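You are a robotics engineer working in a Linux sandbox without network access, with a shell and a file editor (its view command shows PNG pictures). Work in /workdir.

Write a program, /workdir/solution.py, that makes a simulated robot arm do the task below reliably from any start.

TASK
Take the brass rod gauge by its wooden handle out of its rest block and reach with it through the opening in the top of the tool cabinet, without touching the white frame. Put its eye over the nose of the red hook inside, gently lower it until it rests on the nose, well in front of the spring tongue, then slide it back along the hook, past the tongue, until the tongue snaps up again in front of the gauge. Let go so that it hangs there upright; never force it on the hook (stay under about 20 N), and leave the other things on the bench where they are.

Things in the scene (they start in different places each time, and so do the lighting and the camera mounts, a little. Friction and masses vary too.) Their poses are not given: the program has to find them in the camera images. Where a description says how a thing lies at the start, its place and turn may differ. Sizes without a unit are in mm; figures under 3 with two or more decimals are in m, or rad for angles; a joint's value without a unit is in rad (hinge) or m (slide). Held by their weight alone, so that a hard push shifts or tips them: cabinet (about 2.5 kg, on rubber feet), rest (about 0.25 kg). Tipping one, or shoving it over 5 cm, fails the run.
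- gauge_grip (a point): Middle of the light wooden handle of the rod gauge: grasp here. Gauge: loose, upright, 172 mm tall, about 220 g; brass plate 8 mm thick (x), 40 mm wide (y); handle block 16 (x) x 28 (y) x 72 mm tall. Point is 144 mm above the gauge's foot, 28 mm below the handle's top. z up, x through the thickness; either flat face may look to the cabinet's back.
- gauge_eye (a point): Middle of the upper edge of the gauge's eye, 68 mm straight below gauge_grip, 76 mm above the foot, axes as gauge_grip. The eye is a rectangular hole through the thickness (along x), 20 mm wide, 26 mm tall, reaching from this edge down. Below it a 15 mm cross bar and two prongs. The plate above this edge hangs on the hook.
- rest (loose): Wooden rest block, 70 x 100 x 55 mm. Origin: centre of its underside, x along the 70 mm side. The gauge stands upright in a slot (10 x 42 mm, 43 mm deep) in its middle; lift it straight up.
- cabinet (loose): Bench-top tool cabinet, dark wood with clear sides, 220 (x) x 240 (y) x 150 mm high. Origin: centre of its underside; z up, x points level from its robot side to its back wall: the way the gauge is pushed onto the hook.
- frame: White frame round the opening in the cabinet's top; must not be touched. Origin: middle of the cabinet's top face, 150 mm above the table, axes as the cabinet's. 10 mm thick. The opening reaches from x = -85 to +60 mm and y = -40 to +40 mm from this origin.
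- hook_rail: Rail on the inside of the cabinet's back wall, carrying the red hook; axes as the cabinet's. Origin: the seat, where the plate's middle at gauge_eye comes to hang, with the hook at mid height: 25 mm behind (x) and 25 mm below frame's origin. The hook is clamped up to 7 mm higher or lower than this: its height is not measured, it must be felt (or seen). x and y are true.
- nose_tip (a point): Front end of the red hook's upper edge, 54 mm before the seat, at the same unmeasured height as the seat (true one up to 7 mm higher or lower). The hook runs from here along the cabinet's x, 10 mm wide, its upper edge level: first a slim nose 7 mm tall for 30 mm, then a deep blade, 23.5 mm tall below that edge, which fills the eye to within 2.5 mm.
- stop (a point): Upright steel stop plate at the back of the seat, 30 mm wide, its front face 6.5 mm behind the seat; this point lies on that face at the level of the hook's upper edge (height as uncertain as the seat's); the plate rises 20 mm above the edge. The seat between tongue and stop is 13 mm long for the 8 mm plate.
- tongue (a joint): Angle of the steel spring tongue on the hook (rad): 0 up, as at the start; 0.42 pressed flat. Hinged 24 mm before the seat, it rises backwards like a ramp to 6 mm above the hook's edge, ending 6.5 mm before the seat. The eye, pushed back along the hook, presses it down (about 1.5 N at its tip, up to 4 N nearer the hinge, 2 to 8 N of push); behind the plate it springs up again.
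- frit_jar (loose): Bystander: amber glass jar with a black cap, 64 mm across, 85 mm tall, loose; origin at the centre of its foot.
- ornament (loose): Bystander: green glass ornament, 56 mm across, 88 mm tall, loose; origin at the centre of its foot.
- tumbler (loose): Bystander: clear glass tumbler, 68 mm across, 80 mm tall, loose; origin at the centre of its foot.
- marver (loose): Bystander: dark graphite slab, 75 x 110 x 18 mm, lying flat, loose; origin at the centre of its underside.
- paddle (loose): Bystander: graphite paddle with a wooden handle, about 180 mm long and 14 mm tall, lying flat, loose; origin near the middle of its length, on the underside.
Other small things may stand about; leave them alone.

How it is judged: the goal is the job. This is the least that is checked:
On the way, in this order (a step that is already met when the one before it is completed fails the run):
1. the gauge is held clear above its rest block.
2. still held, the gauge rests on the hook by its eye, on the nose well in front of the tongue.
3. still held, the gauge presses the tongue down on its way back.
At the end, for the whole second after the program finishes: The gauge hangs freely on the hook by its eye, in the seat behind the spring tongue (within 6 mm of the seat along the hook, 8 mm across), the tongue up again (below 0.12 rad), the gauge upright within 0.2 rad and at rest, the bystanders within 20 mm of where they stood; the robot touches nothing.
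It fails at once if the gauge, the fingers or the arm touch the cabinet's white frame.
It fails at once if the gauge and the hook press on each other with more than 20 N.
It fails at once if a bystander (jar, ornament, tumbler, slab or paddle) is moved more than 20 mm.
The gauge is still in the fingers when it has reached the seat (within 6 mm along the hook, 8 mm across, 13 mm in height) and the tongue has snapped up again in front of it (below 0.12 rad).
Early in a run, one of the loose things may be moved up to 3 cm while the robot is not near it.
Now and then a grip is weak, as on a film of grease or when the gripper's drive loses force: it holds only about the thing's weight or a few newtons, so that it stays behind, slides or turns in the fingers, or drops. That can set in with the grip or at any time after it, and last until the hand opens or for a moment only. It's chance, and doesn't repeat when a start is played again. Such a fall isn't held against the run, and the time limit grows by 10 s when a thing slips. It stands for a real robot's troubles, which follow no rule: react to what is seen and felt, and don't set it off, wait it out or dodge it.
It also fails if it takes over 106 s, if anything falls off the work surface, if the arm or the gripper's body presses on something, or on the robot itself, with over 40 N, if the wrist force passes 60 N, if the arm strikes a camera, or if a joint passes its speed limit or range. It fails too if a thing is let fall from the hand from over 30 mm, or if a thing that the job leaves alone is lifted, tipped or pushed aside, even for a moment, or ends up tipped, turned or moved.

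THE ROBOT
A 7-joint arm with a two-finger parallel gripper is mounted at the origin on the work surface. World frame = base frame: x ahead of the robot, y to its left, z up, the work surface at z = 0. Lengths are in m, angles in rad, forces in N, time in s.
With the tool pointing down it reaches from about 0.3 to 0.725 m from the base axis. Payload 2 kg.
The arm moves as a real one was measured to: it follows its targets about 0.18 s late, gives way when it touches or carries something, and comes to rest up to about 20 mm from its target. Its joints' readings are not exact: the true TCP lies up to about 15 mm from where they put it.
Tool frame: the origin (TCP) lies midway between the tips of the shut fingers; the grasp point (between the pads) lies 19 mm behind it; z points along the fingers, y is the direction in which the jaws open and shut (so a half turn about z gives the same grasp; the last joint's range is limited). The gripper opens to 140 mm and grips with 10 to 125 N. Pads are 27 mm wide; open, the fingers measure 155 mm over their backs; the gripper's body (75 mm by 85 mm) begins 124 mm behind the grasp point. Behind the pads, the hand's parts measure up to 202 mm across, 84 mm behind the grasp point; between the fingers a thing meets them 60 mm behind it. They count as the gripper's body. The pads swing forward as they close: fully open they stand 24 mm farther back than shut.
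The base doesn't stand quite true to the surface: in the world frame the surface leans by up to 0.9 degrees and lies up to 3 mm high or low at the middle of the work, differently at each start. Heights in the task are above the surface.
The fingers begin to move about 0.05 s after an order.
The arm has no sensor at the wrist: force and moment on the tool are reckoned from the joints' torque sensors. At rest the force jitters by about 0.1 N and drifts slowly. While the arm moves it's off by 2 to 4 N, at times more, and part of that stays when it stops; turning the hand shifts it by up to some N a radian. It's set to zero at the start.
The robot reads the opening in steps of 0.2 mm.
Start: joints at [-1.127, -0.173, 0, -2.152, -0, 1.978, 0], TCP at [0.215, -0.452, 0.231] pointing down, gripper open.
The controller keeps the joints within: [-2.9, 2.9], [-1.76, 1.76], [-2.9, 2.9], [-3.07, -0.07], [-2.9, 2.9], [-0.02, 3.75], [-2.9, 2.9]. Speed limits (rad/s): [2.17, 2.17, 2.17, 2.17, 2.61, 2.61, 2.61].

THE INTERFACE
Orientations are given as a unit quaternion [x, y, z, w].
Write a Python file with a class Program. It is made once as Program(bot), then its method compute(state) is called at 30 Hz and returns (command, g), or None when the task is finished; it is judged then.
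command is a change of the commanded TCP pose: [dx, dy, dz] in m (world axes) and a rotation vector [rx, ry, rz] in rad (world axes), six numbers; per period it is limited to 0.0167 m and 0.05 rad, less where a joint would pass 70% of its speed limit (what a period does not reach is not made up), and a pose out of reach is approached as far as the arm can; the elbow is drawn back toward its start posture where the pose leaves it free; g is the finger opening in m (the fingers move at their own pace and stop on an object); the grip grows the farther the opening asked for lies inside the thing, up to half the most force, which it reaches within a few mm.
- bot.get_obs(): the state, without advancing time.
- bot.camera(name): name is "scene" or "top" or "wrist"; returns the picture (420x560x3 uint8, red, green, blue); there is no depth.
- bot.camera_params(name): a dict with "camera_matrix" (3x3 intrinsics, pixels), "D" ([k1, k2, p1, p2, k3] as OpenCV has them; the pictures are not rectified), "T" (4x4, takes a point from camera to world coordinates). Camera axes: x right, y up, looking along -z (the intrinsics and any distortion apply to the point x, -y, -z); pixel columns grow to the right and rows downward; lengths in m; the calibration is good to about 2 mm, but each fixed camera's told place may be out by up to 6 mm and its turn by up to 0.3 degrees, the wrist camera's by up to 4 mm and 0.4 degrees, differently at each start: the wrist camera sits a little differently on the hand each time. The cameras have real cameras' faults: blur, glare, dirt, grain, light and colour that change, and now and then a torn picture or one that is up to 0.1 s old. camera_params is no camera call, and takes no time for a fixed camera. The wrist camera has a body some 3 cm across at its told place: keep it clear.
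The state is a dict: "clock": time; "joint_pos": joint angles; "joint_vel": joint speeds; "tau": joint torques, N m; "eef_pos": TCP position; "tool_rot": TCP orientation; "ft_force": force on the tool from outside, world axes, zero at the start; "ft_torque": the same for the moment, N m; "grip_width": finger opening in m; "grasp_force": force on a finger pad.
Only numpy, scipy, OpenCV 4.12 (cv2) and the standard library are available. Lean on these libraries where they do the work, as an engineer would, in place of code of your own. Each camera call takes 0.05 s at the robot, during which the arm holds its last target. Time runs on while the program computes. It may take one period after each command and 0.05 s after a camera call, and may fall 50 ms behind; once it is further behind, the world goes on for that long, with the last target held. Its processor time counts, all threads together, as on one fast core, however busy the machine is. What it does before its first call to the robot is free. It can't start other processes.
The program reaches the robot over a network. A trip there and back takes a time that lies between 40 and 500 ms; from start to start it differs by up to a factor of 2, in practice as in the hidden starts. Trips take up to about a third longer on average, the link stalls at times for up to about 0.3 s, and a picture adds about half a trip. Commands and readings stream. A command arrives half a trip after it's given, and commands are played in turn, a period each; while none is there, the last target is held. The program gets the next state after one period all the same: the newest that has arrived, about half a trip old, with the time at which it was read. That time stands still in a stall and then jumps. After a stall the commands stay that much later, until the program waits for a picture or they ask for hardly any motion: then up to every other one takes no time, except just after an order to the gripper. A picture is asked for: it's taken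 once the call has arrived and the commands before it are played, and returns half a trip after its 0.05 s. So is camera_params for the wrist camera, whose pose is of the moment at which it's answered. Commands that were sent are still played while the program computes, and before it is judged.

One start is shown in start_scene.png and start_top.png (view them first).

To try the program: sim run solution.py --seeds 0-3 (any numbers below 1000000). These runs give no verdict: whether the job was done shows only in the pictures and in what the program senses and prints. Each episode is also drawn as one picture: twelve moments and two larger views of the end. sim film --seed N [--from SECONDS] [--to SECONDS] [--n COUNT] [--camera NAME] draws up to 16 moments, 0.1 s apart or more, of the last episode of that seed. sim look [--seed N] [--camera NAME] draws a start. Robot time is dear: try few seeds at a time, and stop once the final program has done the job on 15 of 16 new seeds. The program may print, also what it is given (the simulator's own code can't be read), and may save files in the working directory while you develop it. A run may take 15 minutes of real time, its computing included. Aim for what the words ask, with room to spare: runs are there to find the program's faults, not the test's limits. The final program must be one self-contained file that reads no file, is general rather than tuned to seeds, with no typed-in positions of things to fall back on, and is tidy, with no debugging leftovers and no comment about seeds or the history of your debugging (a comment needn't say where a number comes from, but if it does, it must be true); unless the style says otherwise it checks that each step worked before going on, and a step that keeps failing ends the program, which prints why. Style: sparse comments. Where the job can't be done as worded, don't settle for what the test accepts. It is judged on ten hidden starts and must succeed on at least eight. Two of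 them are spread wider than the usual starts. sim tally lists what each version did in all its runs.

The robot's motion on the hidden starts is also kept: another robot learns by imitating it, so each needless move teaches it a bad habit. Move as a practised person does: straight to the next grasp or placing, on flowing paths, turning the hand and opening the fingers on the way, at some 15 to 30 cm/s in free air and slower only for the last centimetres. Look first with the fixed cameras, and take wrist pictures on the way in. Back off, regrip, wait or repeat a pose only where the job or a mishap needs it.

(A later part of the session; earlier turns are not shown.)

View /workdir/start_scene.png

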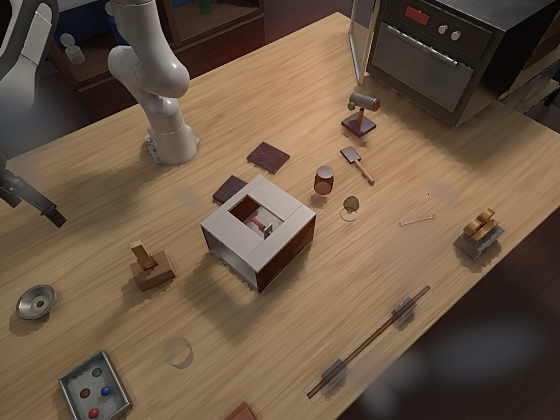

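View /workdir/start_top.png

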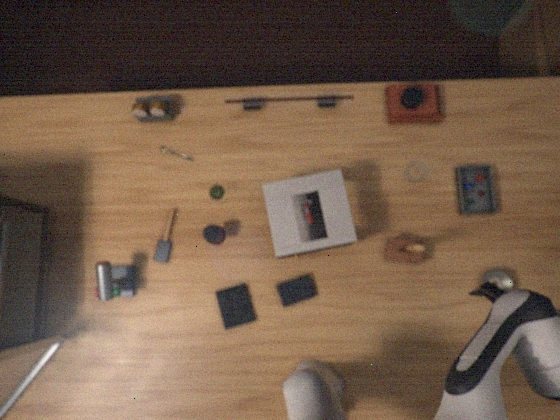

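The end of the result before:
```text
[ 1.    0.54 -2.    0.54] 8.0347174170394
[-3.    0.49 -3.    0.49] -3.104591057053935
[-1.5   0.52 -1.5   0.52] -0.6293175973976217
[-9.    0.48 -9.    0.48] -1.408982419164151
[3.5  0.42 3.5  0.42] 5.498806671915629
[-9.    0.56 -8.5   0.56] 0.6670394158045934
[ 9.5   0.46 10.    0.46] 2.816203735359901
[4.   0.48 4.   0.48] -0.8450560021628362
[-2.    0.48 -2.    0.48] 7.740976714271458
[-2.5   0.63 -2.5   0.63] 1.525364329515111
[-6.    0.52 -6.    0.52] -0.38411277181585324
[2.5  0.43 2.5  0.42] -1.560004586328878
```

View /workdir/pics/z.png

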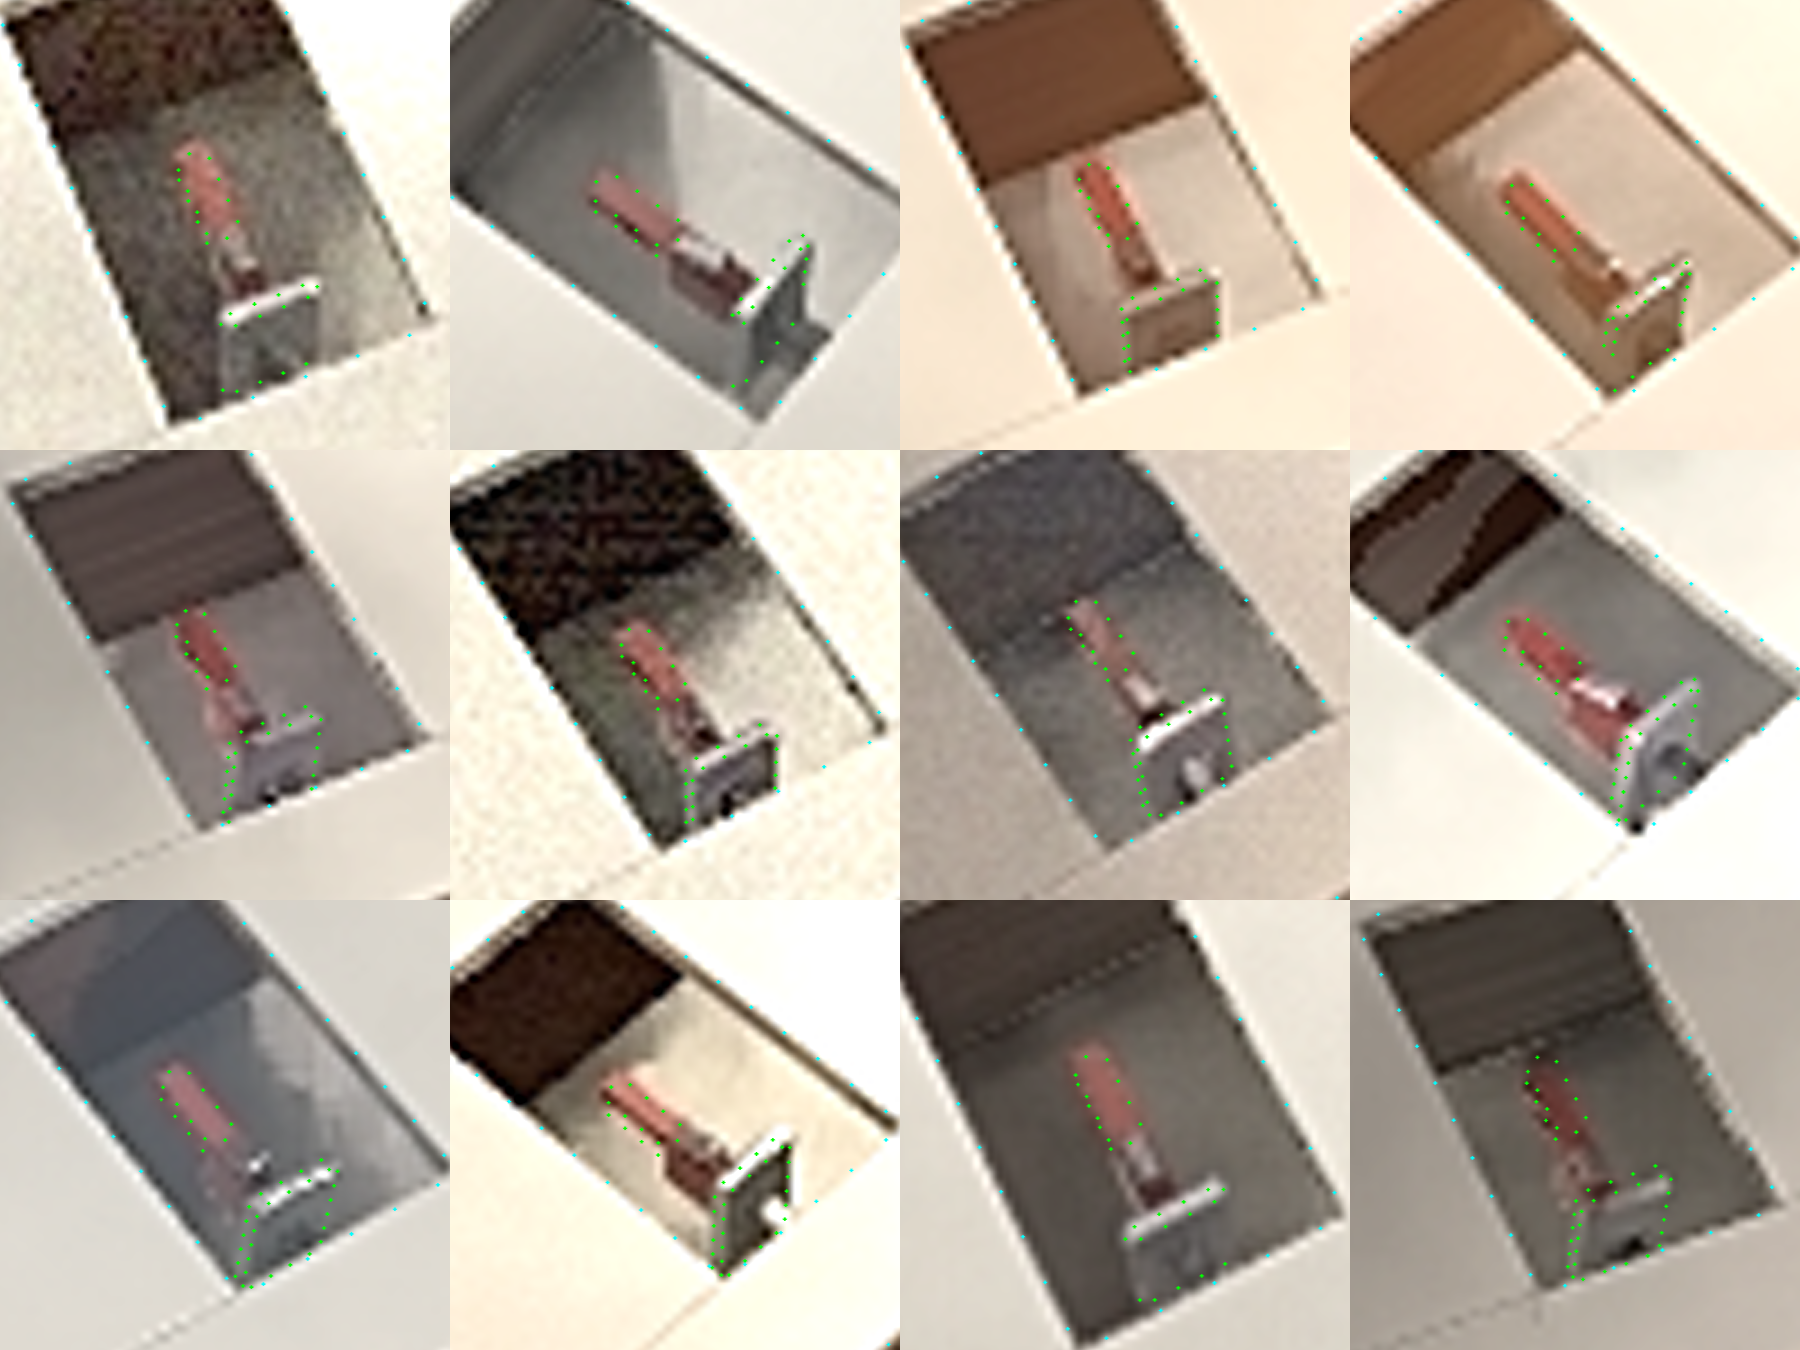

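```bash
cd /workdir; cat > solution.py <<'E'
"""Hang the rod gauge on the hook inside the tool cabinet.

Things are found by fitting edge models to the pictures: roughly with the fixed cameras, finely with
the wrist camera. The job is a generator that sets a reference pose for the hand once per period.
"""
import functools
import itertools
from collections import deque

import cv2
import numpy as np
from scipy.spatial.transform import Rotation as Rot

cv2.setNumThreads(1)
MM = 1e-3
DT = 1 / 30
UP = np.array([0.0, 0.0, 1.0])


# ---------------------------------------------------------------- geometry

def pose(p=(0, 0, 0), rotvec=(0, 0, 0)):
    T = np.eye(4)
    T[:3, :3] = Rot.from_rotvec(rotvec).as_matrix()
    T[:3, 3] = p
    return T


def apply(T, pts):
    return np.asarray(pts) @ T[:3, :3].T + T[:3, 3]


def between(A, B):
    """Shift and turn, in world axes, that lead from pose A to pose B."""
    return np.r_[B[:3, 3] - A[:3, 3], Rot.from_matrix(B[:3, :3] @ A[:3, :3].T).as_rotvec()]


def moved(T, twist):
    return pose(T[:3, 3] + twist[:3], twist[3:]) @ pose(-T[:3, 3]) @ T


def levelled(T):
    return pose(T[:3, 3], UP * np.arctan2(T[1, 0], T[0, 0]))


def raised(T, dz):
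    return pose(UP * dz) @ T


inv = np.linalg.inv


# ---------------------------------------------------------------- models (mm)

def box_edges(*boxes):
    """Edges of boxes given as (x0, x1, y0, y1, z0, z1)."""
    return [(a, b) for box in boxes
            for a, b in itertools.combinations(itertools.product(box[0:2], box[2:4], box[4:6]), 2)
            if np.not_equal(a, b).sum() == 1]


def chain(*pts):
    return list(zip(pts, pts[1:]))


def rectangle(x0, x1, y0, y1, z):
    return chain((x0, y0, z), (x1, y0, z), (x1, y1, z), (x0, y1, z), (x0, y0, z))


class Model:
    """Straight edges cut into short pieces, and the solid boxes that can hide edges."""

    def __init__(self, edges=(), boxes=(), step=10):
        pts, halves = [], []
        for a, b in np.array(edges, float):
            n = max(1, round(np.linalg.norm(b - a) / step))
            pts += [a + (b - a) * (i + 0.5) / n for i in range(n)]
            halves += [(b - a) / n / 2] * n
        self.pts, self.halves = np.array(pts) * MM, np.array(halves) * MM
        self.boxes = np.sort(np.array(boxes, float).reshape(-1, 3, 2)) * MM

    def hides(self, T, eye, pts):
        eye = (eye - T[:3, 3]) @ T[:3, :3]
        ray = ((pts - T[:3, 3]) @ T[:3, :3] - eye + 1e-9)[:, None]
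        t0 = (self.boxes[:, :, 0] + 0.1 * MM - eye) / ray
        t1 = (self.boxes[:, :, 1] - 0.1 * MM - eye) / ray
        enter, leave = np.minimum(t0, t1).max(2), np.maximum(t0, t1).min(2)
        return ((enter < leave) & (enter < 1) & (leave > 0)).any(1)


# The gauge's origin is the middle of the eye's upper edge.
HANDLE = (-8, 8, -14, 14, 24, 96)
PLATE_EDGES = [e for x in (-4, 4) for s in (-1, 1) for e in (
    chain((x, s * 14, 24), (x, s * 20, 24), (x, s * 20, -76), (x, s * 15, -76))
    + chain((x, 0, 0), (x, s * 10, 0), (x, s * 10, -26), (x, 0, -26)) + chain((x, 0, -41), (x, s * 8, -41)))]
GAUGE = Model(box_edges(HANDLE) + PLATE_EDGES,
              [HANDLE, (-4, 4, -20, 20, 0, 24), (-4, 4, -20, 20, -41, -26),
               (-4, 4, -20, -10, -76, 0), (-4, 4, 10, 20, -76, 0)], 6)
GAUGE_IN_REST = pose(UP * 0.088)
REST_BOX = (-35, 35, -50, 50, 0, 55)
STAND_BOXES = [REST_BOX, (-4, 4, -20, 20, 12, 112), (-8, 8, -14, 14, 112, 184)]
REST = Model(boxes=[REST_BOX])
STAND, STAND_COARSE = (Model(box_edges(*STAND_BOXES), STAND_BOXES, step) for step in (10, 25))

# The cabinet's origin is the middle of its top face.
FRAME_EDGES = rectangle(-110, 110, -120, 120, 0) + rectangle(-85, 60, -40, 40, -3)
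FRAME, FRAME_COARSE = (Model(FRAME_EDGES, step=step) for step in (10, 45))
LID = Model(boxes=[(-110, -85, -120, 120, -10, 0), (60, 110, -120, 120, -10, 0),
                   (-110, 110, -120, -40, -10, 0), (-110, 110, 40, 120, -10, 0)])
CABINET = Model(boxes=[(-110, 110, -120, 120, -150, 0)])
CABINET_HEIGHT = 0.150
HOOK_Z, ENTRY_X, NOSE_X, SEAT_X = -0.025, -0.052, -0.017, 0.025

OPEN, AJAR = 0.070, 0.050
# The hand leans a little towards the base: it reaches farther and its camera sees more of the eye.
GRIP = pose(UP * 0.068, (0, -0.12, 0)) @ pose(UP * -0.019, (np.pi, 0, 0))
PADS = Model([e for y in (-36, 36) for e in chain((-11, y, -4.5), (13, y, -4.5), (13, y, -40))], step=5)


def fingers(width):
    y = width / MM / 2
    return Model(boxes=[(-42, 42, -65, 65, -200, -140)] + [box for s in (-1, 1) for box in (
        (-14, 14, s * (y + 1.5), s * (y + 11), -70, 0), (-20, 20, s * (y - 1), s * (y + 50), -140, -58),
        (-20, 20, s * (y + 20), s * (y + 58), -140, -75))])


# ---------------------------------------------------------------- vision

class View:
    """An undistorted picture, its camera, and the things known to stand in the way."""

    def __init__(self, image, params, T):
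        self.image = cv2.undistort(image, params["camera_matrix"], params["D"]).astype(np.float32)
        self.K = params["camera_matrix"]
        self.screens = []
        self.place(T)

    def place(self, T):
        self.eye = T[:3, 3]
        self.P = self.K @ np.diag([1.0, -1, -1]) @ inv(T)[:3]

    def project(self, pts):
        h = pts @ self.P[:, :3].T + self.P[:, 3]
        return h[..., :2] / h[..., 2:]

    def sample(self, uv):
        flat = uv.reshape(len(uv), -1, 2).astype(np.float32)
        colours = cv2.remap(self.image, flat, None, cv2.INTER_LINEAR, borderMode=cv2.BORDER_REPLICATE)
        return colours.reshape(*uv.shape[:-1], 3)

    @functools.cached_property
    def grain(self):
        """Local edge direction as a complex number of twice its angle, near 1 in size on a clear edge."""
        log = np.log(cv2.GaussianBlur(self.image, (0, 0), 1.0) + 15)
        gx, gy = (cv2.Sobel(log, cv2.CV_32F, *d, scale=1 / 8) for d in ((1, 0), (0, 1)))
        xx, xy, yy = (cv2.GaussianBlur(cv2.transform(g, np.full((1, 3), 1 / 3)), (0, 0), 1.0)
                      for g in (gx * gx, gx * gy, gy * gy))
        return np.pad(((xx - yy + 2j * xy) / (xx + yy + 0.025 ** 2))[4:-4, 4:-4], 4)

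    def pieces(self, model, T, screens):
        """The visible edge pieces: their middles in the model and in the picture, and their half lengths."""
        pts = apply(T, model.pts)
        uv = self.project(pts)
        half = self.project(apply(T, model.pts + model.halves)) - uv
        seen = (np.hypot(*half.T) > 0.5) & (uv > 6).all(1) & (uv < np.array(self.image.shape[1::-1]) - 6).all(1)
        for solid, place in ((model, T), *self.screens, *screens):
            seen &= ~solid.hides(place, self.eye, pts)
        return model.pts[seen], uv[seen], half[seen]


def grid(reach, cell, axes=np.eye(3)[:2]):
    line = np.arange(-reach, reach + cell / 2, cell)
    return np.stack(np.meshgrid(line, line), -1).reshape(-1, 2) @ axes


def turned(T, degrees, axis=UP):
    return [T @ pose(rotvec=np.radians(d) * np.asarray(axis)) for d in degrees]


def search(view, model, poses, shifts, screens=()):
    """Try every pose with every shift. Returns the one whose edges line up best with the picture's, and its score."""
    offsets = (view.P[:, :3] @ shifts.T).astype(np.float32)[:, :, None]
    rows, cols = view.grain.shape
    best = poses[0], -1.0
    for T in poses:
        pts, _, half = view.pieces(model, T, screens)
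        if len(pts) < 8:
            continue
        h = offsets + (view.P[:, :3] @ apply(T, pts).T + view.P[:, 3:]).astype(np.float32)[:, None]
        u, v = (h[:2] / h[2] + 0.5).astype(np.int32)
        along = half[:, 0] - 1j * half[:, 1]
        weights = (-along ** 2 / abs(along) / abs(along).sum()).astype(np.complex64)
        score = (view.grain.take(v.clip(0, rows - 1) * cols + u.clip(0, cols - 1)) @ weights).real
        if score.max() > best[1]:
            best = pose(shifts[score.argmax()]) @ T, float(score.max())
    return best


def nearest_edges(view, uv, half, reach):
    """For each piece: its normal, the distance in pixels to the likeliest edge, and a weight for that edge."""
    normal = half[:, ::-1] * (1, -1) / np.hypot(*half.T)[:, None]
    steps = np.arange(-reach - 2, reach + 2.1, 0.5)
    strip = view.sample(uv[:, None, None] + half[:, None, None] * np.linspace(-0.75, 0.75, 5)[:, None, None]
                        + normal[:, None, None] * steps[:, None]).mean(1)
    slope = strip[:, 4:] + strip[:, 3:-1] - strip[:, 1:-3] - strip[:, :-4]
    contrast = np.sqrt(((slope / (strip.mean(1, keepdims=True) + 15)) ** 2).mean(2)) / 2
    steps, left, mid, right = steps[3:-3], contrast[:, :-2], contrast[:, 1:-1], contrast[:, 2:]
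    merit = ((mid > left) & (mid >= right)) * mid / (mid + 0.15) * np.exp(-(steps / reach) ** 2)
    best = np.arange(len(uv)), merit.argmax(1)
    a, b, c = left[best], mid[best], right[best]
    distance = steps[best[1]] + 0.25 * np.clip((c - a) / (2 * b - a - c + 1e-9), -1, 1)
    return normal, distance, (merit[best] > 0) * b ** 2 / (b ** 2 + 0.05 ** 2)


def fit(view, model, T0, sigma, reaches=(4, 3, 2), screens=()):
    """Pull the model's edges onto the picture's, with a prior spread `sigma` on the six pose parameters.
    Returns the pose and the share of the edges that were found."""
    sigma, x = np.asarray(sigma, float), np.zeros(6)
    for reach in reaches:
        pts, uv, half = view.pieces(model, T0 @ pose(x[:3], x[3:]), screens)
        if len(pts) < 8:
            return T0, 0.0
        normal, r, w = nearest_edges(view, uv, half, reach)
        J = np.stack([((view.project(apply(T0 @ pose(y[:3], y[3:]), pts)) - uv) * normal).sum(1) / 1e-5
                      for y in x + 1e-5 * np.eye(6)], 1)
        dx, scale = np.zeros(6), max(0.7, reach / 4)
        for _ in range(6):
            weighted = J.T * w / (scale ** 2 + (r - J @ dx) ** 2)
            dx = np.linalg.solve(weighted @ J + np.diag(sigma ** -2), weighted @ r - x / sigma ** 2)
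        x += dx
    return T0 @ pose(x[:3], x[3:]), (w * np.exp(-(r - J @ dx) ** 2)).mean()


def survey(scene, top, coarse, fine, z, yaws, allowed=lambda T: True):
    """Look for a thing all over the arm's reach in the scene picture; the top picture gives a second opinion."""
    tiles = [pose((x, y, z)) for x in np.arange(0.25, 0.8, 0.1) for y in np.arange(-0.6, 0.61, 0.1)
             if 0.28 < np.hypot(x, y) < 0.78]
    shifts = grid(0.05, 0.005)
    found = sorted((search(scene, coarse, turned(T, yaws), shifts) for T in tiles), key=lambda c: -c[1])
    best = None, 0.0
    for T in [T for T, _ in found if allowed(T)][:6]:
        T = levelled(fit(scene, fine, T, (0.02, 0.02, 1e-4, 1e-4, 1e-4, 0.1))[0])
        score = (0.7 * search(scene, fine, [T], grid(0.002, 0.002))[1]
                 + 0.3 * search(top, fine, [T], grid(0.015, 0.003))[1])
        if score > best[1]:
            best = T, score
    return best


def hook_height(view, cabinet):
    """Height of the hook's upper edge, from the bright top of the stop plate."""
    heights = HOOK_Z + np.arange(-8, 8.1, 0.5) * MM
    pts = np.stack(np.meshgrid(np.array([29, 34, 39]) * MM, np.linspace(-12, 12, 9) * MM, heights + 0.020,
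                               indexing="ij"), -1)
    front, ridge, back = view.sample(view.project(apply(cabinet, pts)))[..., 1:].mean((1, 3))
    return heights[np.argmax(2 * ridge - front - back)]


# ---------------------------------------------------------------- arm

LINKS = [(0, 0.333, 0), (0, 0, -1), (0, 0.316, 1), (0.0825, 0, 1), (-0.0825, 0.384, -1), (0, 0, 1), (0.088, 0, 1)]
LINK_POSES = [pose((a, 0, 0), (twist * np.pi / 2, 0, 0)) @ pose(UP * d) for a, d, twist in LINKS]
JOINT_STIFFNESS = np.diag([40.0, 30, 50, 25, 35, 25, 10])
FLANGE_STIFFNESS = np.diag([400.0, 400, 400, 15, 15, 15])
FRICTION = np.array([0.45, 1.0, 0.45, 0.85, 0.6, 0.5, 0.45])
SAG = np.array([0, -1.5, 0, 1.2, 0, 0, 0])
GAUGE_WEIGHT = 2.2


def jacobians(q, *points):
    frames = np.array(list(itertools.accumulate((L @ pose(rotvec=UP * a) for L, a in zip(LINK_POSES, q)), np.matmul)))
    axes = frames[:, :3, 2]
    return [np.vstack([np.cross(axes, p - frames[:, :3, 3]).T, axes.T]) for p in points]


class Arm:
    """Makes the soft, sticky arm follow `ref`: joint friction and loads are fed forward, the rest is integrated."""

    def __init__(self, state):
        self.read(state)
        self.ref = self.last_ref = self.aim = self.sent = self.hand
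        self.trail = deque([self.ref], 19)
        self.bias, self.lean, self.lead = np.zeros(6), np.zeros(7), np.zeros(6)
        self.force, self.load = np.zeros(3), np.zeros(3)
        self.trim = np.eye(6)
        self.clock = state["clock"]
        self.onset = 0.0

    def read(self, state):
        self.state = state
        self.hand = pose(state["eef_pos"], Rot.from_quat(state["tool_rot"]).as_rotvec())
        self.J, self.J_flange, self.J_eye = jacobians(
            state["joint_pos"], *apply(self.hand, np.outer((0, -0.244, 0.049), UP)))
        self.velocity = self.J @ state["joint_vel"]

    def lag(self):
        """How far the hand is from the reference, allowing for the link's and the arm's delay."""
        due = list(self.trail)[:-8] or [self.trail[0]]
        return between(self.hand, min(due, key=lambda T: np.linalg.norm(T[:3, 3] - self.hand[:3, 3])))

    def rebase(self):
        """Take the hand's resting pose as the reference, without changing the command."""
        self.ref = self.last_ref = self.hand
        self.bias = between(self.ref, self.aim)
        self.trail = deque([self.ref], 19)

    def command(self):
        if self.state["clock"] > self.clock:
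            gain = 1.6 / (1 + (np.linalg.norm(self.velocity[:3]) / 0.08) ** 2)
            error = self.trim @ self.lag()
            slack = np.repeat((0.3 * MM, 0.003), 3)
            self.bias = np.clip(self.bias + gain * DT * (error - np.clip(error, -slack, slack)),
                                -np.repeat((0.03, 0.1), 3), np.repeat((0.03, 0.1), 3))
        self.clock = self.state["clock"]
        self.trail.append(self.ref)
        self.lead = 0.09 * between(self.last_ref, self.ref) / DT
        aim = moved(self.ref, self.bias)
        self.lean = np.clip(self.lean + np.linalg.pinv(self.J) @ between(self.aim, aim) / 0.003, -1, 1)
        self.last_ref, self.aim = self.ref, aim
        self.load += 0.3 * (self.force - self.load)
        self.onset = min(1.0, self.onset + DT)
        torque = FRICTION * self.lean + SAG * self.onset + self.J_eye[:3].T @ self.load
        stiffness = JOINT_STIFFNESS + self.J_flange.T @ FLANGE_STIFFNESS @ self.J_flange
        step = between(self.sent, moved(aim, self.lead + self.J @ np.linalg.solve(stiffness, torque)))
        step /= max(1.0, np.linalg.norm(step[:3]) / 0.016, np.linalg.norm(step[3:]) / 0.04)
        self.sent = moved(self.sent, step)
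        return step


def path(start, legs, blend):
    """Poses, one per period, along straight legs (pose, speed), with corners and ends rounded over `blend` s."""
    knots = np.array([np.zeros(6)] + [between(start, T) for T, _ in legs])
    spans = [max(np.linalg.norm(d[:3]) / speed, np.linalg.norm(d[3:]) / 0.8, DT)
             for d, (_, speed) in zip(np.diff(knots, axis=0), legs)]
    times = np.r_[0, np.cumsum(spans)]
    window = np.sin(np.linspace(0, np.pi, round(blend / DT) + 2)[1:-1])
    ticks = np.arange(2 - len(window), np.ceil(times[-1] / DT) + len(window)) * DT
    track = [np.convolve(np.interp(ticks, times, k), window / window.sum(), "valid") for k in knots.T]
    return [moved(start, twist) for twist in np.transpose(track)]


# ---------------------------------------------------------------- the job

class Failure(Exception):
    pass


class Dropped(Exception):
    pass


class Program:
    def __init__(self, bot):
        self.bot = bot
        self.arm = Arm(bot.get_obs())
        self.opening = 0.14
        self.holding = False
        self.job = self.run()

    def compute(self, state):
        self.arm.read(state)
        try:
            next(self.job)
        except StopIteration:
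            return None
        except Failure as why:
            print(f"Stopped: {why}")
            return None
        return self.arm.command(), self.opening

    def note(self, *a): pass

    # ---- motion

    def tick(self):
        yield
        if self.holding and self.arm.state["grip_width"] < 0.018:
            self.holding = False
            raise Dropped

    def move(self, *legs, blend=0.5, until=lambda: False):
        """Follow the legs; returns True if `until` cut the move short."""
        for T in path(self.arm.ref, legs, blend):
            self.arm.ref = T
            yield from self.tick()
            if until():
                return True
        return False

    def wait(self, done, timeout):
        for _ in range(round(timeout / DT)):
            if done():
                return True
            yield from self.tick()
        return done()

    def settle(self, tolerance, timeout=2.0):
        arm = self.arm
        return (yield from self.wait(lambda: np.linalg.norm(arm.velocity[:3]) < 0.012 and np.linalg.norm(
            (arm.trim @ between(arm.hand, arm.ref))[:3]) < tolerance, timeout))

    # ---- seeing

    def fixed_view(self, name):
        params = self.bot.camera_params(name)
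        return View(self.bot.camera(name), params, params["T"])

    def wrist_view(self):
        image = self.bot.camera("wrist")
        self.arm.read(self.bot.get_obs())
        hand = moved(self.arm.hand, -0.06 * self.arm.velocity)
        view = View(image, self.wrist, hand @ self.mount)
        view.hand = hand
        view.screens = [(fingers(self.arm.state["grip_width"]), hand)]
        return view

    def look_around(self):
        for _ in range(3):
            scene, top = self.fixed_view("scene"), self.fixed_view("top")
            cabinet, score = survey(scene, top, FRAME_COARSE, FRAME, CABINET_HEIGHT, range(-49, 50, 7))
            self.note('survey cab', cabinet, score)
            if score < 0.55:
                continue
            scene.screens = top.screens = [(CABINET, cabinet)]
            stand, score = survey(scene, top, STAND_COARSE, STAND, 0, range(-90, 90, 12),
                                  lambda T: (abs(apply(inv(cabinet), T[:3, 3])[:2]) > 0.14).any())
            self.note('survey stand', stand, score)
            if score > 0.36:
                scene.screens = []
                exact, _ = fit(scene, FRAME, cabinet, (0.01, 0.01, 0.005, 0.01, 0.01, 0.05), (2, 2))
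                self.cabinet, self.stand, self.hook_z = cabinet, stand, hook_height(scene, exact)
                self.note('hook', self.hook_z * 1e3)
                return
        raise Failure("the fixed cameras do not show the cabinet and the gauge in its rest")

    def centre_camera(self, view):
        """Correct the wrist camera's place on the hand by where it sees the open pads."""
        screens, view.screens = view.screens, []
        seen, _ = search(view, PADS, [view.hand], grid(0.006, 0.0005, view.hand[:3, :2].T))
        seen, quality = fit(view, PADS, seen, (0.002, 0.002, 1e-4, 1e-4, 1e-4, 1e-4), (2, 2))
        self.note('pads', inv(view.hand) @ seen, quality)
        if quality > 0.4:
            self.mount = inv(seen) @ view.hand @ self.mount
            view.place(view.hand @ self.mount)
        view.screens = screens

    def see_stand(self, reach):
        for _ in range(3):
            view = self.wrist_view()
            if not self.centred:
                self.centre_camera(view)
                self.centred = True
            T, score = search(view, STAND, turned(self.stand, (-6, -3, 0, 3, 6)), grid(reach, 0.002))
            T, quality = fit(view, STAND, levelled(T), (0.01, 0.01, 0.01, 0.015, 0.015, 0.1), (5, 4, 3, 2))
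            self.note('stand', T, score, quality)
            if quality > 0.35:
                self.stand = T
                return view
        raise Failure("the wrist camera does not find the gauge in its rest")

    def find_gauge(self, view, expected, screens=()):
        """The gauge near its expected pose or, if that fits clearly worse, slid and turned between the pads."""
        near, near_quality = fit(view, GAUGE, expected, (0.002, 0.002, 0.001, 0.01, 0.015, 0.02), screens=screens)
        pivots = [T @ pose(UP * -0.068) for T in turned(expected @ pose(UP * 0.068), range(-20, 21, 2), (0, 1, 0))]
        shifts = grid(0.014, 0.0007, np.array([near[:3, 0], 2.5 * near[:3, 2]]))
        far, _ = search(view, GAUGE, pivots, shifts, screens)
        far, far_quality = fit(view, GAUGE, far, (0.003, 0.003, 0.004, 0.02, 0.03, 0.03), screens=screens)
        self.note('gauge', inv(view.hand @ inv(GRIP)) @ near, near_quality, inv(view.hand @ inv(GRIP)) @ far, far_quality)
        return (far, far_quality) if far_quality > near_quality + 0.08 else (near, near_quality)

    def see_cabinet(self, reach):
        """Update the cabinet's pose and the gauge's from one wrist picture."""
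        for _ in range(3):
            view = self.wrist_view()
            expected = view.hand @ inv(self.grip) if self.holding else self.gauge
            gauge, gauge_quality = self.find_gauge(view, expected)
            screens = [(GAUGE, gauge)]
            T, score = search(view, FRAME, turned(self.cabinet, (-4, -2, 0, 2, 4)), grid(reach, 0.003), screens)
            T, quality = fit(view, FRAME, levelled(T), (0.01, 0.01, 0.01, 0.015, 0.015, 0.1), (6, 4, 3, 2), screens)
            self.note('cab', T, score, quality, 'eye', inv(T) @ gauge)
            if quality > 0.45 and gauge_quality > 0.25:
                self.cabinet, self.gauge = T, gauge
                if self.holding:
                    self.grip = inv(gauge) @ view.hand
                return view
        raise Failure("the wrist camera does not find the gauge and the cabinet's frame")

    def hand_at(self, x, z):
        """The hand's pose that puts the eye, upright, at (x, 0, z) in the cabinet."""
        return self.cabinet @ pose((x, 0, z)) @ self.grip

    def eye(self):
        return apply(inv(self.cabinet), (self.arm.hand @ inv(self.grip))[:3, 3])

    def felt(self):
        return self.arm.state["ft_force"] @ self.cabinet[:3, :3]

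    # ---- steps

    def close(self):
        state = lambda: self.arm.state
        self.opening = 0.0
        yield from self.wait(lambda: state()["grasp_force"] > 45 or state()["grip_width"] < 0.018, 1.5)
        self.holding = state()["grasp_force"] > 45 and 0.022 < state()["grip_width"] < 0.033
        return self.holding

    def open(self, width):
        self.holding, self.opening = False, width
        self.arm.force = np.zeros(3)
        if not (yield from self.wait(lambda: self.arm.state["grip_width"] > width - 0.004, 2.0)):
            raise Failure("the fingers do not open")

    def pick(self):
        arm = self.arm
        self.opening = OPEN
        yield from self.move((raised(self.stand @ GAUGE_IN_REST @ GRIP, 0.085), 0.28), blend=0.7)
        yield from self.settle(0.02)
        self.see_stand(0.056)
        arm.rebase()
        grasp = self.stand @ GAUGE_IN_REST @ GRIP
        yield from self.move((raised(grasp, 0.065), 0.15), (raised(grasp, 0.015), 0.15), (grasp, 0.06))
        for _ in range(4):
            yield from self.settle(0.003)
            view = self.see_stand(0.008)
            gauge = self.stand @ GAUGE_IN_REST
            miss = between(view.hand, gauge @ GRIP)[:3] @ gauge[:3, :3]
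            self.note('miss', miss * 1e3)
            if (abs(miss) < (0.004, 0.0025, 0.005)).all():
                break
            yield from self.move((gauge @ GRIP, 0.05), blend=0.3)
        else:
            raise Failure("the hand does not come to rest round the handle")
        arm.rebase()
        if not (yield from self.close()):
            raise Failure("grip")
        self.grip = pose((0, -(inv(gauge) @ arm.hand)[1, 3], 0)) @ inv(gauge) @ arm.hand

    def carry(self):
        arm = self.arm
        arm.force = UP * GAUGE_WEIGHT
        self.cabinet[2, 3] = self.stand[2, 3] + CABINET_HEIGHT
        over = self.hand_at(ENTRY_X, 0.076 + 0.050)
        across = (over - arm.ref)[:3, 3] * (1, 1, 0)
        distance = np.linalg.norm(across)
        run_up = np.clip(np.linalg.norm((self.cabinet - arm.ref)[:2, 3]) - 0.22, 0, 0.6 * distance)
        crest = moved(arm.ref, between(arm.ref, over) * run_up / distance)
        crest[2, 3] = over[2, 3]
        yield from self.move((raised(arm.ref, 0.040), 0.12), (raised(arm.ref, 0.105), 0.22), (crest, 0.25), (over, 0.25),
                             blend=0.6)
        yield from self.settle(0.02)
        self.see_cabinet(0.066)
        arm.rebase()

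    def enter(self):
        z = self.hook_z + 0.0095
        yield from self.move((self.hand_at(ENTRY_X, 0.100), 0.12), (self.hand_at(ENTRY_X, z + 0.02), 0.15),
                             (self.hand_at(ENTRY_X, z), 0.07))
        yield from self.settle(0.004)
        self.see_cabinet(0.012)

    def thread(self):
        arm = self.arm
        z = self.hook_z + 0.0095
        base = self.felt()
        blocked = yield from self.move((self.hand_at(ENTRY_X + 0.008, z), 0.03), (self.hand_at(NOSE_X, z), 0.04), blend=0.3,
                                       until=lambda: base[0] - self.felt()[0] > 6)
        yield from self.settle(0.004, 1.0)
        self.note('threaded', self.eye() * 1e3, self.felt() - base, blocked)
        if blocked or self.eye()[0] < NOSE_X - 0.006:
            raise Failure("blocked")

    def lower(self):
        arm = self.arm
        base = self.felt()
        arm.trim = np.diag([1.0, 1, 0, 1, 1, 1])
        heights = deque(maxlen=6)

        def resting():
            heights.append(arm.hand[2, 3])
            rise = self.felt()[2] - base[2]
            return rise > 7 or (rise > 3 and len(heights) == 6 and heights[0] - heights[-1] < 0.7 * MM)

        touched = yield from self.move((self.hand_at(NOSE_X, HOOK_Z - 0.024), 0.018), blend=0.2, until=resting)
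        self.note('touch', self.eye() * 1e3, self.felt() - base, touched)
        if not touched:
            raise Failure("no touch")
        self.hook_z = self.eye()[2]

    def slide(self):
        arm = self.arm
        base = self.felt()
        ahead = self.cabinet[:3, 0]
        arm.trim[:3, :3] -= np.outer(ahead, ahead)
        start, push, x = self.eye()[0], 0.0, self.eye()[0]
        trail = deque(maxlen=9)
        for n in range(round(6 / DT)):
            x = min(x + 0.022 * DT * min(1, n / 6), SEAT_X + 0.004)
            arm.ref = self.hand_at(x, self.hook_z)
            push = np.clip(push + 0.8 * DT * (arm.lag()[:3] @ ahead) / MM, 0, 9)
            arm.force = ahead * push - UP * 1.0
            yield from self.tick()
            trail.append(self.eye()[0])
            if n % 6 == 0: self.note('  slide', x * 1e3, self.eye() * 1e3, self.felt() - base, push)
            if np.linalg.norm(self.felt() - base) > 15 or (x > SEAT_X and trail[-1] > SEAT_X - 0.002 and trail[-1] - trail[0] < 0.5 * MM):
                break
        self.note('end', self.eye() * 1e3, self.felt() - base)
        self.see_cabinet(0.006)

    def release(self):
        arm = self.arm
        arm.ref = arm.hand
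        arm.force = np.zeros(3)
        yield from self.wait(lambda: False, 0.3)
        yield from self.open(AJAR)
        arm.trim = np.eye(6)
        yield from self.move((raised(arm.ref, 0.075), 0.15))
        yield from self.settle(0.02)
        self.see_cabinet(0.012)

    def run(self):
        self.wrist = self.bot.camera_params("wrist")
        self.mount = inv(self.arm.hand) @ self.wrist["T"]
        self.centred = False
        self.look_around()
        try:
            yield from self.pick()
            yield from self.carry()
            yield from self.enter()
            yield from self.thread()
            yield from self.lower()
            yield from self.slide()
            yield from self.release()
        except Dropped:
            raise Failure("dropped")
E
cat > dev_tail.py <<'E'


import pickle, os, time
np.set_printoptions(precision=1, suppress=True, linewidth=200)
def _sh(a):
    if isinstance(a, np.ndarray) and a.shape == (4, 4):
        return str(np.r_[a[:3, 3] * 1e3, Rot.from_matrix(a[:3, :3]).as_euler('xyz', degrees=True)])
    return '%.2f' % a if isinstance(a, (float, np.floating)) else str(a)
class _Bot:
    def __init__(s, bot, pics): s.b, s.pics = bot, pics; s.get_obs = bot.get_obs; s.camera_params = bot.camera_params
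    def camera(s, n):
        im = s.b.camera(n); s.pics.append(dict(n=n, im=im, obs=s.b.get_obs(), p=s.b.camera_params(n) if n != 'wrist' else s.prog.wrist,
            **{k: np.copy(getattr(s.prog, k)) for k in ('mount', 'cabinet', 'stand', 'grip', 'gauge', 'holding') if hasattr(s.prog, k)})); return im
_P = Program
class Program(_P):
    def __init__(s, bot):
        s.pics, s.log, s.notes = [], [], []
        b = _Bot(bot, s.pics); b.prog = s; s.weak = False
        super().__init__(b)
    def note(s, *a):
        s.notes.append((len(s.log), len(s.pics), a)); print('%.1f' % s.arm.state['clock'], *map(_sh, a))
    def compute(s, st):
        try: r = super().compute(st)
        except Exception:
            import traceback; print(traceback.format_exc()); r = None
        s.log.append((st, s.arm.ref, s.arm.sent, s.arm.bias.copy(), s.arm.lean.copy()))
        w = s.holding and st['grasp_force'] < 40
        if w != s.weak: s.weak = w; print('%.1f' % st['clock'], 'WEAK', w, st['grasp_force'], st['grip_width'])
        if r is None:
            key = '%d_%d' % tuple(s.pics[0]['p']['T'][:2, 3] * (1e4, -1e4)) + '_%d' % (time.time() % 1e5)
            pickle.dump((s.log, s.pics, s.notes), open('/workdir/r/%s.pkl' % key, 'wb')); print('saved', key)
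        return r
E
mkdir -p r; cat > go.sh <<'E'
cd /workdir; cat solution.py dev_tail.py > dev.py; sim run dev.py --seeds $1
E
time bash go.sh 0,1
```

```text
seed 0: ran (21.81 s, 0.6 s of it while the program computed)
  peaks (forces smoothed over 0.04 s; joint_speed as a share of its limit): {'wrist_N': 3.9, 'joint_speed': 0.29}
  printed:
    0.0 survey cab [647.5 -60.8 150.    0.    0.  -14. ] 0.93
    0.0 survey stand [ 451.6 -290.8    0.     0.     0.     2.2] 0.51
    0.0 hook -22.50
    4.1 pads [ 3.1 -1.9  0.  -0.  -0.  -0. ] 0.66
    4.1 stand [ 463.1 -304.1    7.9   -1.3   -0.7    0.9] 0.52 0.60
    5.9 stand [ 464.2 -301.2    7.2   -1.1   -0.4    1. ] 0.61 0.58
    5.9 miss [0.5 1.3 1.1]
    9.5 gauge [ 0.8 -0.2  0.5 -0.7  0.7 -0.8] 0.52 [ 1.6 -0.2 -2.3 -0.7  0.9 -1.4] 0.54
    9.5 cab [659.8 -89.4 164.   -1.7  -0.3 -14.9] 0.69 0.69 eye [-69.2  18.4 120.    1.    0.4  -0. ]
    11.8 gauge [ 0.5  0.1 -0.1 -0.6  1.2 -0.6] 0.52 [ 21.5   0.3 -28.5  -1.  -20.8  -0.6] 0.46
    11.8 cab [661.8 -84.6 162.5  -1.2  -0.6 -14.6] 0.69 0.68 eye [-53.8  -5.3 -13.7  -0.3   1.2   0. ]
    13.5 threaded [-17.   -0.3 -12.8] [-3.6  0.1  0.4] False
    14.7 touch [-15.8  -0.7 -22.3] [ 2.6 -0.9  3.1] True
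    14.7   slide -15.82 [-15.6  -0.7 -22.4] [-0.2 -0.1 -0.2] 0.00
    14.9   slide -13.26 [-14.5  -0.6 -22.4] [-0.2 -0.3  2. ] 0.00
    15.1   slide -8.86 [-14.6  -0.5 -22.2] [ 0.6  0.3 -1.3] 0.00
    15.3   slide -4.46 [-15.1  -0.9 -22.4] [ 0.  -0.7 -0. ] 0.01
    15.5   slide -0.06 [-11.4  -1.5 -22.4] [-1.7 -0.4 -0.3] 0.01
    15.7   slide 4.34 [ -6.8  -1.8 -22.4] [ 1.1  1.8 -0.5] 0.00
    15.9   slide 8.74 [ -2.1  -1.9 -22.4] [-1.9  1.5 -0.4] 0.02
    16.1   slide 13.14 [  1.8  -1.8 -22.4] [-2.2  1.7  0.6] 0.04
    16.3   slide 17.54 [  2.5  -1.9 -22.4] [-3.4  0.9  1. ] 0.06
    16.5   slide 21.94 [  6.8  -1.7 -22.3] [-0.6  1.6 -0.9] 0.41
    16.7   slide 26.34 [ 13.   -1.6 -22.4] [-2.3  0.7 -0.6] 0.50
    16.9   slide 29.00 [ 18.   -1.4 -22.4] [ 0.6 -0.  -0.3] 0.48
    17.1   slide 29.00 [ 23.   -1.3 -22.4] [-0.9  1.1  1.6] 0.49
    17.3   slide 29.00 [ 27.8  -1.2 -22.5] [-0.2 -0.3 -0.6] 0.48
    17.5   slide 29.00 [ 28.   -1.2 -22.5] [-0.5 -1.2 -1.1] 0.58
    17.5 end [ 28.   -1.1 -22.5] [-0.7 -1.1 -1.1]
    18.0 gauge [ 0.9  0.  -0.5 -0.6  0.8 -0.7] 0.53 [ 22.    0.5 -29.9  -0.5 -20.9  -1.3] 0.43
    18.0 cab [663.4 -84.1 161.5  -0.9  -0.9 -14.5] 0.79 0.60 eye [ 27.   -1.3 -22.   -0.2  -0.4  -0.2]
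    20.3 gauge [ -5.3  -3.4 -77.2  -0.3   0.2  -0.8] 0.63 [  1.9  -1.9 -77.   -0.4 -15.2  -0.3] 0.43
    20.3 cab [662.1 -87.1 160.9  -0.7  -1.  -14.7] 0.75 0.58 eye [ 25.9  -0.9 -21.3   0.   -0.2  -0.2]
    saved 9905_3001_21893
seed 1: ran (23.88 s, 0.47 s of it while the program computed)
  peaks (forces smoothed over 0.04 s; joint_speed as a share of its limit): {'wrist_N': 3.18, 'joint_speed': 0.35}
  printed:
    0.0 survey cab [690.7 -39.2 150.    0.    0.   12.9] 0.90
    0.0 survey stand [509.8 354.8  -0.    0.    0.    2.3] 0.50
    0.0 hook -30.50
    5.4 pads [ 5.2  1.9  0.  -0.  -0.   0. ] 0.65
    5.4 stand [519.1 352.6   6.4  -0.5  -1.1   0.9] 0.46 0.52
    7.0 stand [516.5 355.9   7.5  -0.3  -0.6   1.1] 0.47 0.55
    7.0 miss [-1.8  3.8  3.1]
    8.0 stand [516.5 355.8   7.6  -0.2  -0.7   0.1] 0.51 0.51
    8.0 miss [-1.1 -1.5 -0.3]
    12.4 gauge [-1.5 -0.  -0.4 -0.6  0.3 -0.6] 0.56 [ 19.7  -1.2 -30.8   0.1 -20.8  -0.4] 0.55
    12.4 cab [714.7 -59.2 157.5  -1.7  -0.2  11.8] 0.82 0.79 eye [-69.1  24.3 127.5   1.5   0.5   1.7]
    14.7 gauge [-1.4 -0.1 -0.9 -0.7  0.2 -0.1] 0.52 [ 19.8  -0.2 -31.2  -0.6 -20.8  -0.9] 0.54
    14.7 cab [713.7 -54.9 157.5  -1.9  -0.4  12. ] 0.89 0.75 eye [-52.7  -4.  -23.7   0.1   0.2  -0.1]
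    16.2 threaded [-15.6   2.7 -21.2] [-0.9 -1.2  0.6] False
    17.1 touch [-16.3  -2.  -28.3] [-0.1  0.7  3.8] True
    17.2   slide -16.26 [-16.2  -2.  -28.2] [ 0.3 -0.   0.2] 0.00
    17.4   slide -13.69 [-15.4  -2.  -28.4] [ 0.4 -0.1  1.2] 0.00
    17.6   slide -9.29 [-15.6  -1.2 -28.2] [ 1.2 -0.6 -2. ] 0.00
    17.8   slide -4.89 [-14.7  -0.6 -28.2] [ 0.5  0.9 -0.9] 0.01
    18.0   slide -0.49 [-11.3   0.1 -28.2] [-0.3  0.5 -1.3] 0.00
    18.2   slide 3.91 [ -6.6   0.6 -28.3] [-0.  -1.4 -0.1] 0.00
    18.4   slide 8.31 [ -2.3   0.7 -28.3] [-0.4 -1.   0.2] 0.00
    18.6   slide 12.71 [  0.9   0.9 -28.3] [-1.9 -0.8 -0.6] 0.00
    18.8   slide 17.11 [  2.1   0.8 -28.3] [-1.2 -0.9 -1.1] 0.05
    19.0   slide 21.51 [  7.4   0.8 -28.3] [ 0.1 -2.3 -1.3] 0.26
    19.2   slide 25.91 [ 14.2   0.8 -28.5] [-0.8 -0.8 -0.6] 0.28
    19.4   slide 29.00 [ 20.5   0.5 -28.5] [ 2.3 -0.2 -1.9] 0.27
    19.6   slide 29.00 [ 25.3   0.3 -28.6] [ 0.2 -1.2 -1.5] 0.30
    19.8   slide 29.00 [ 27.3   0.  -28.6] [-1.3 -0.4 -1.4] 0.29
    19.9 end [ 27.3   0.  -28.6] [-1.3 -0.6 -1.5]
    20.3 gauge [-1.4 -0.1 -1.3 -0.6  0.5 -0. ] 0.56 [ 20.8  -0.6 -34.1  -0.7 -20.8   0. ] 0.47
    20.3 cab [714.4 -53.7 156.6  -1.9  -0.3  12.2] 0.88 0.82 eye [ 26.4  -1.1 -28.1   0.1  -0.    0. ]
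    22.4 gauge [ -3.8   0.1 -79.5   0.   -0.6   0. ] 0.70 [  8.9   2.7 -97.6  -0.4 -16.    0.3] 0.40
    22.4 cab [714.9 -56.  155.2  -1.9  -0.6  12. ] 0.85 0.84 eye [ 25.8  -1.1 -26.9   0.6  -0.2  -0.2]
    saved 10051_3122_21895
seed 0 drawn, picture: /workdir/pics/film_16_0.png
seed 1 drawn, picture: /workdir/pics/film_16_1.png
2 run

real	0m24.714s
user	0m0.026s
sys	0m0.005s
```

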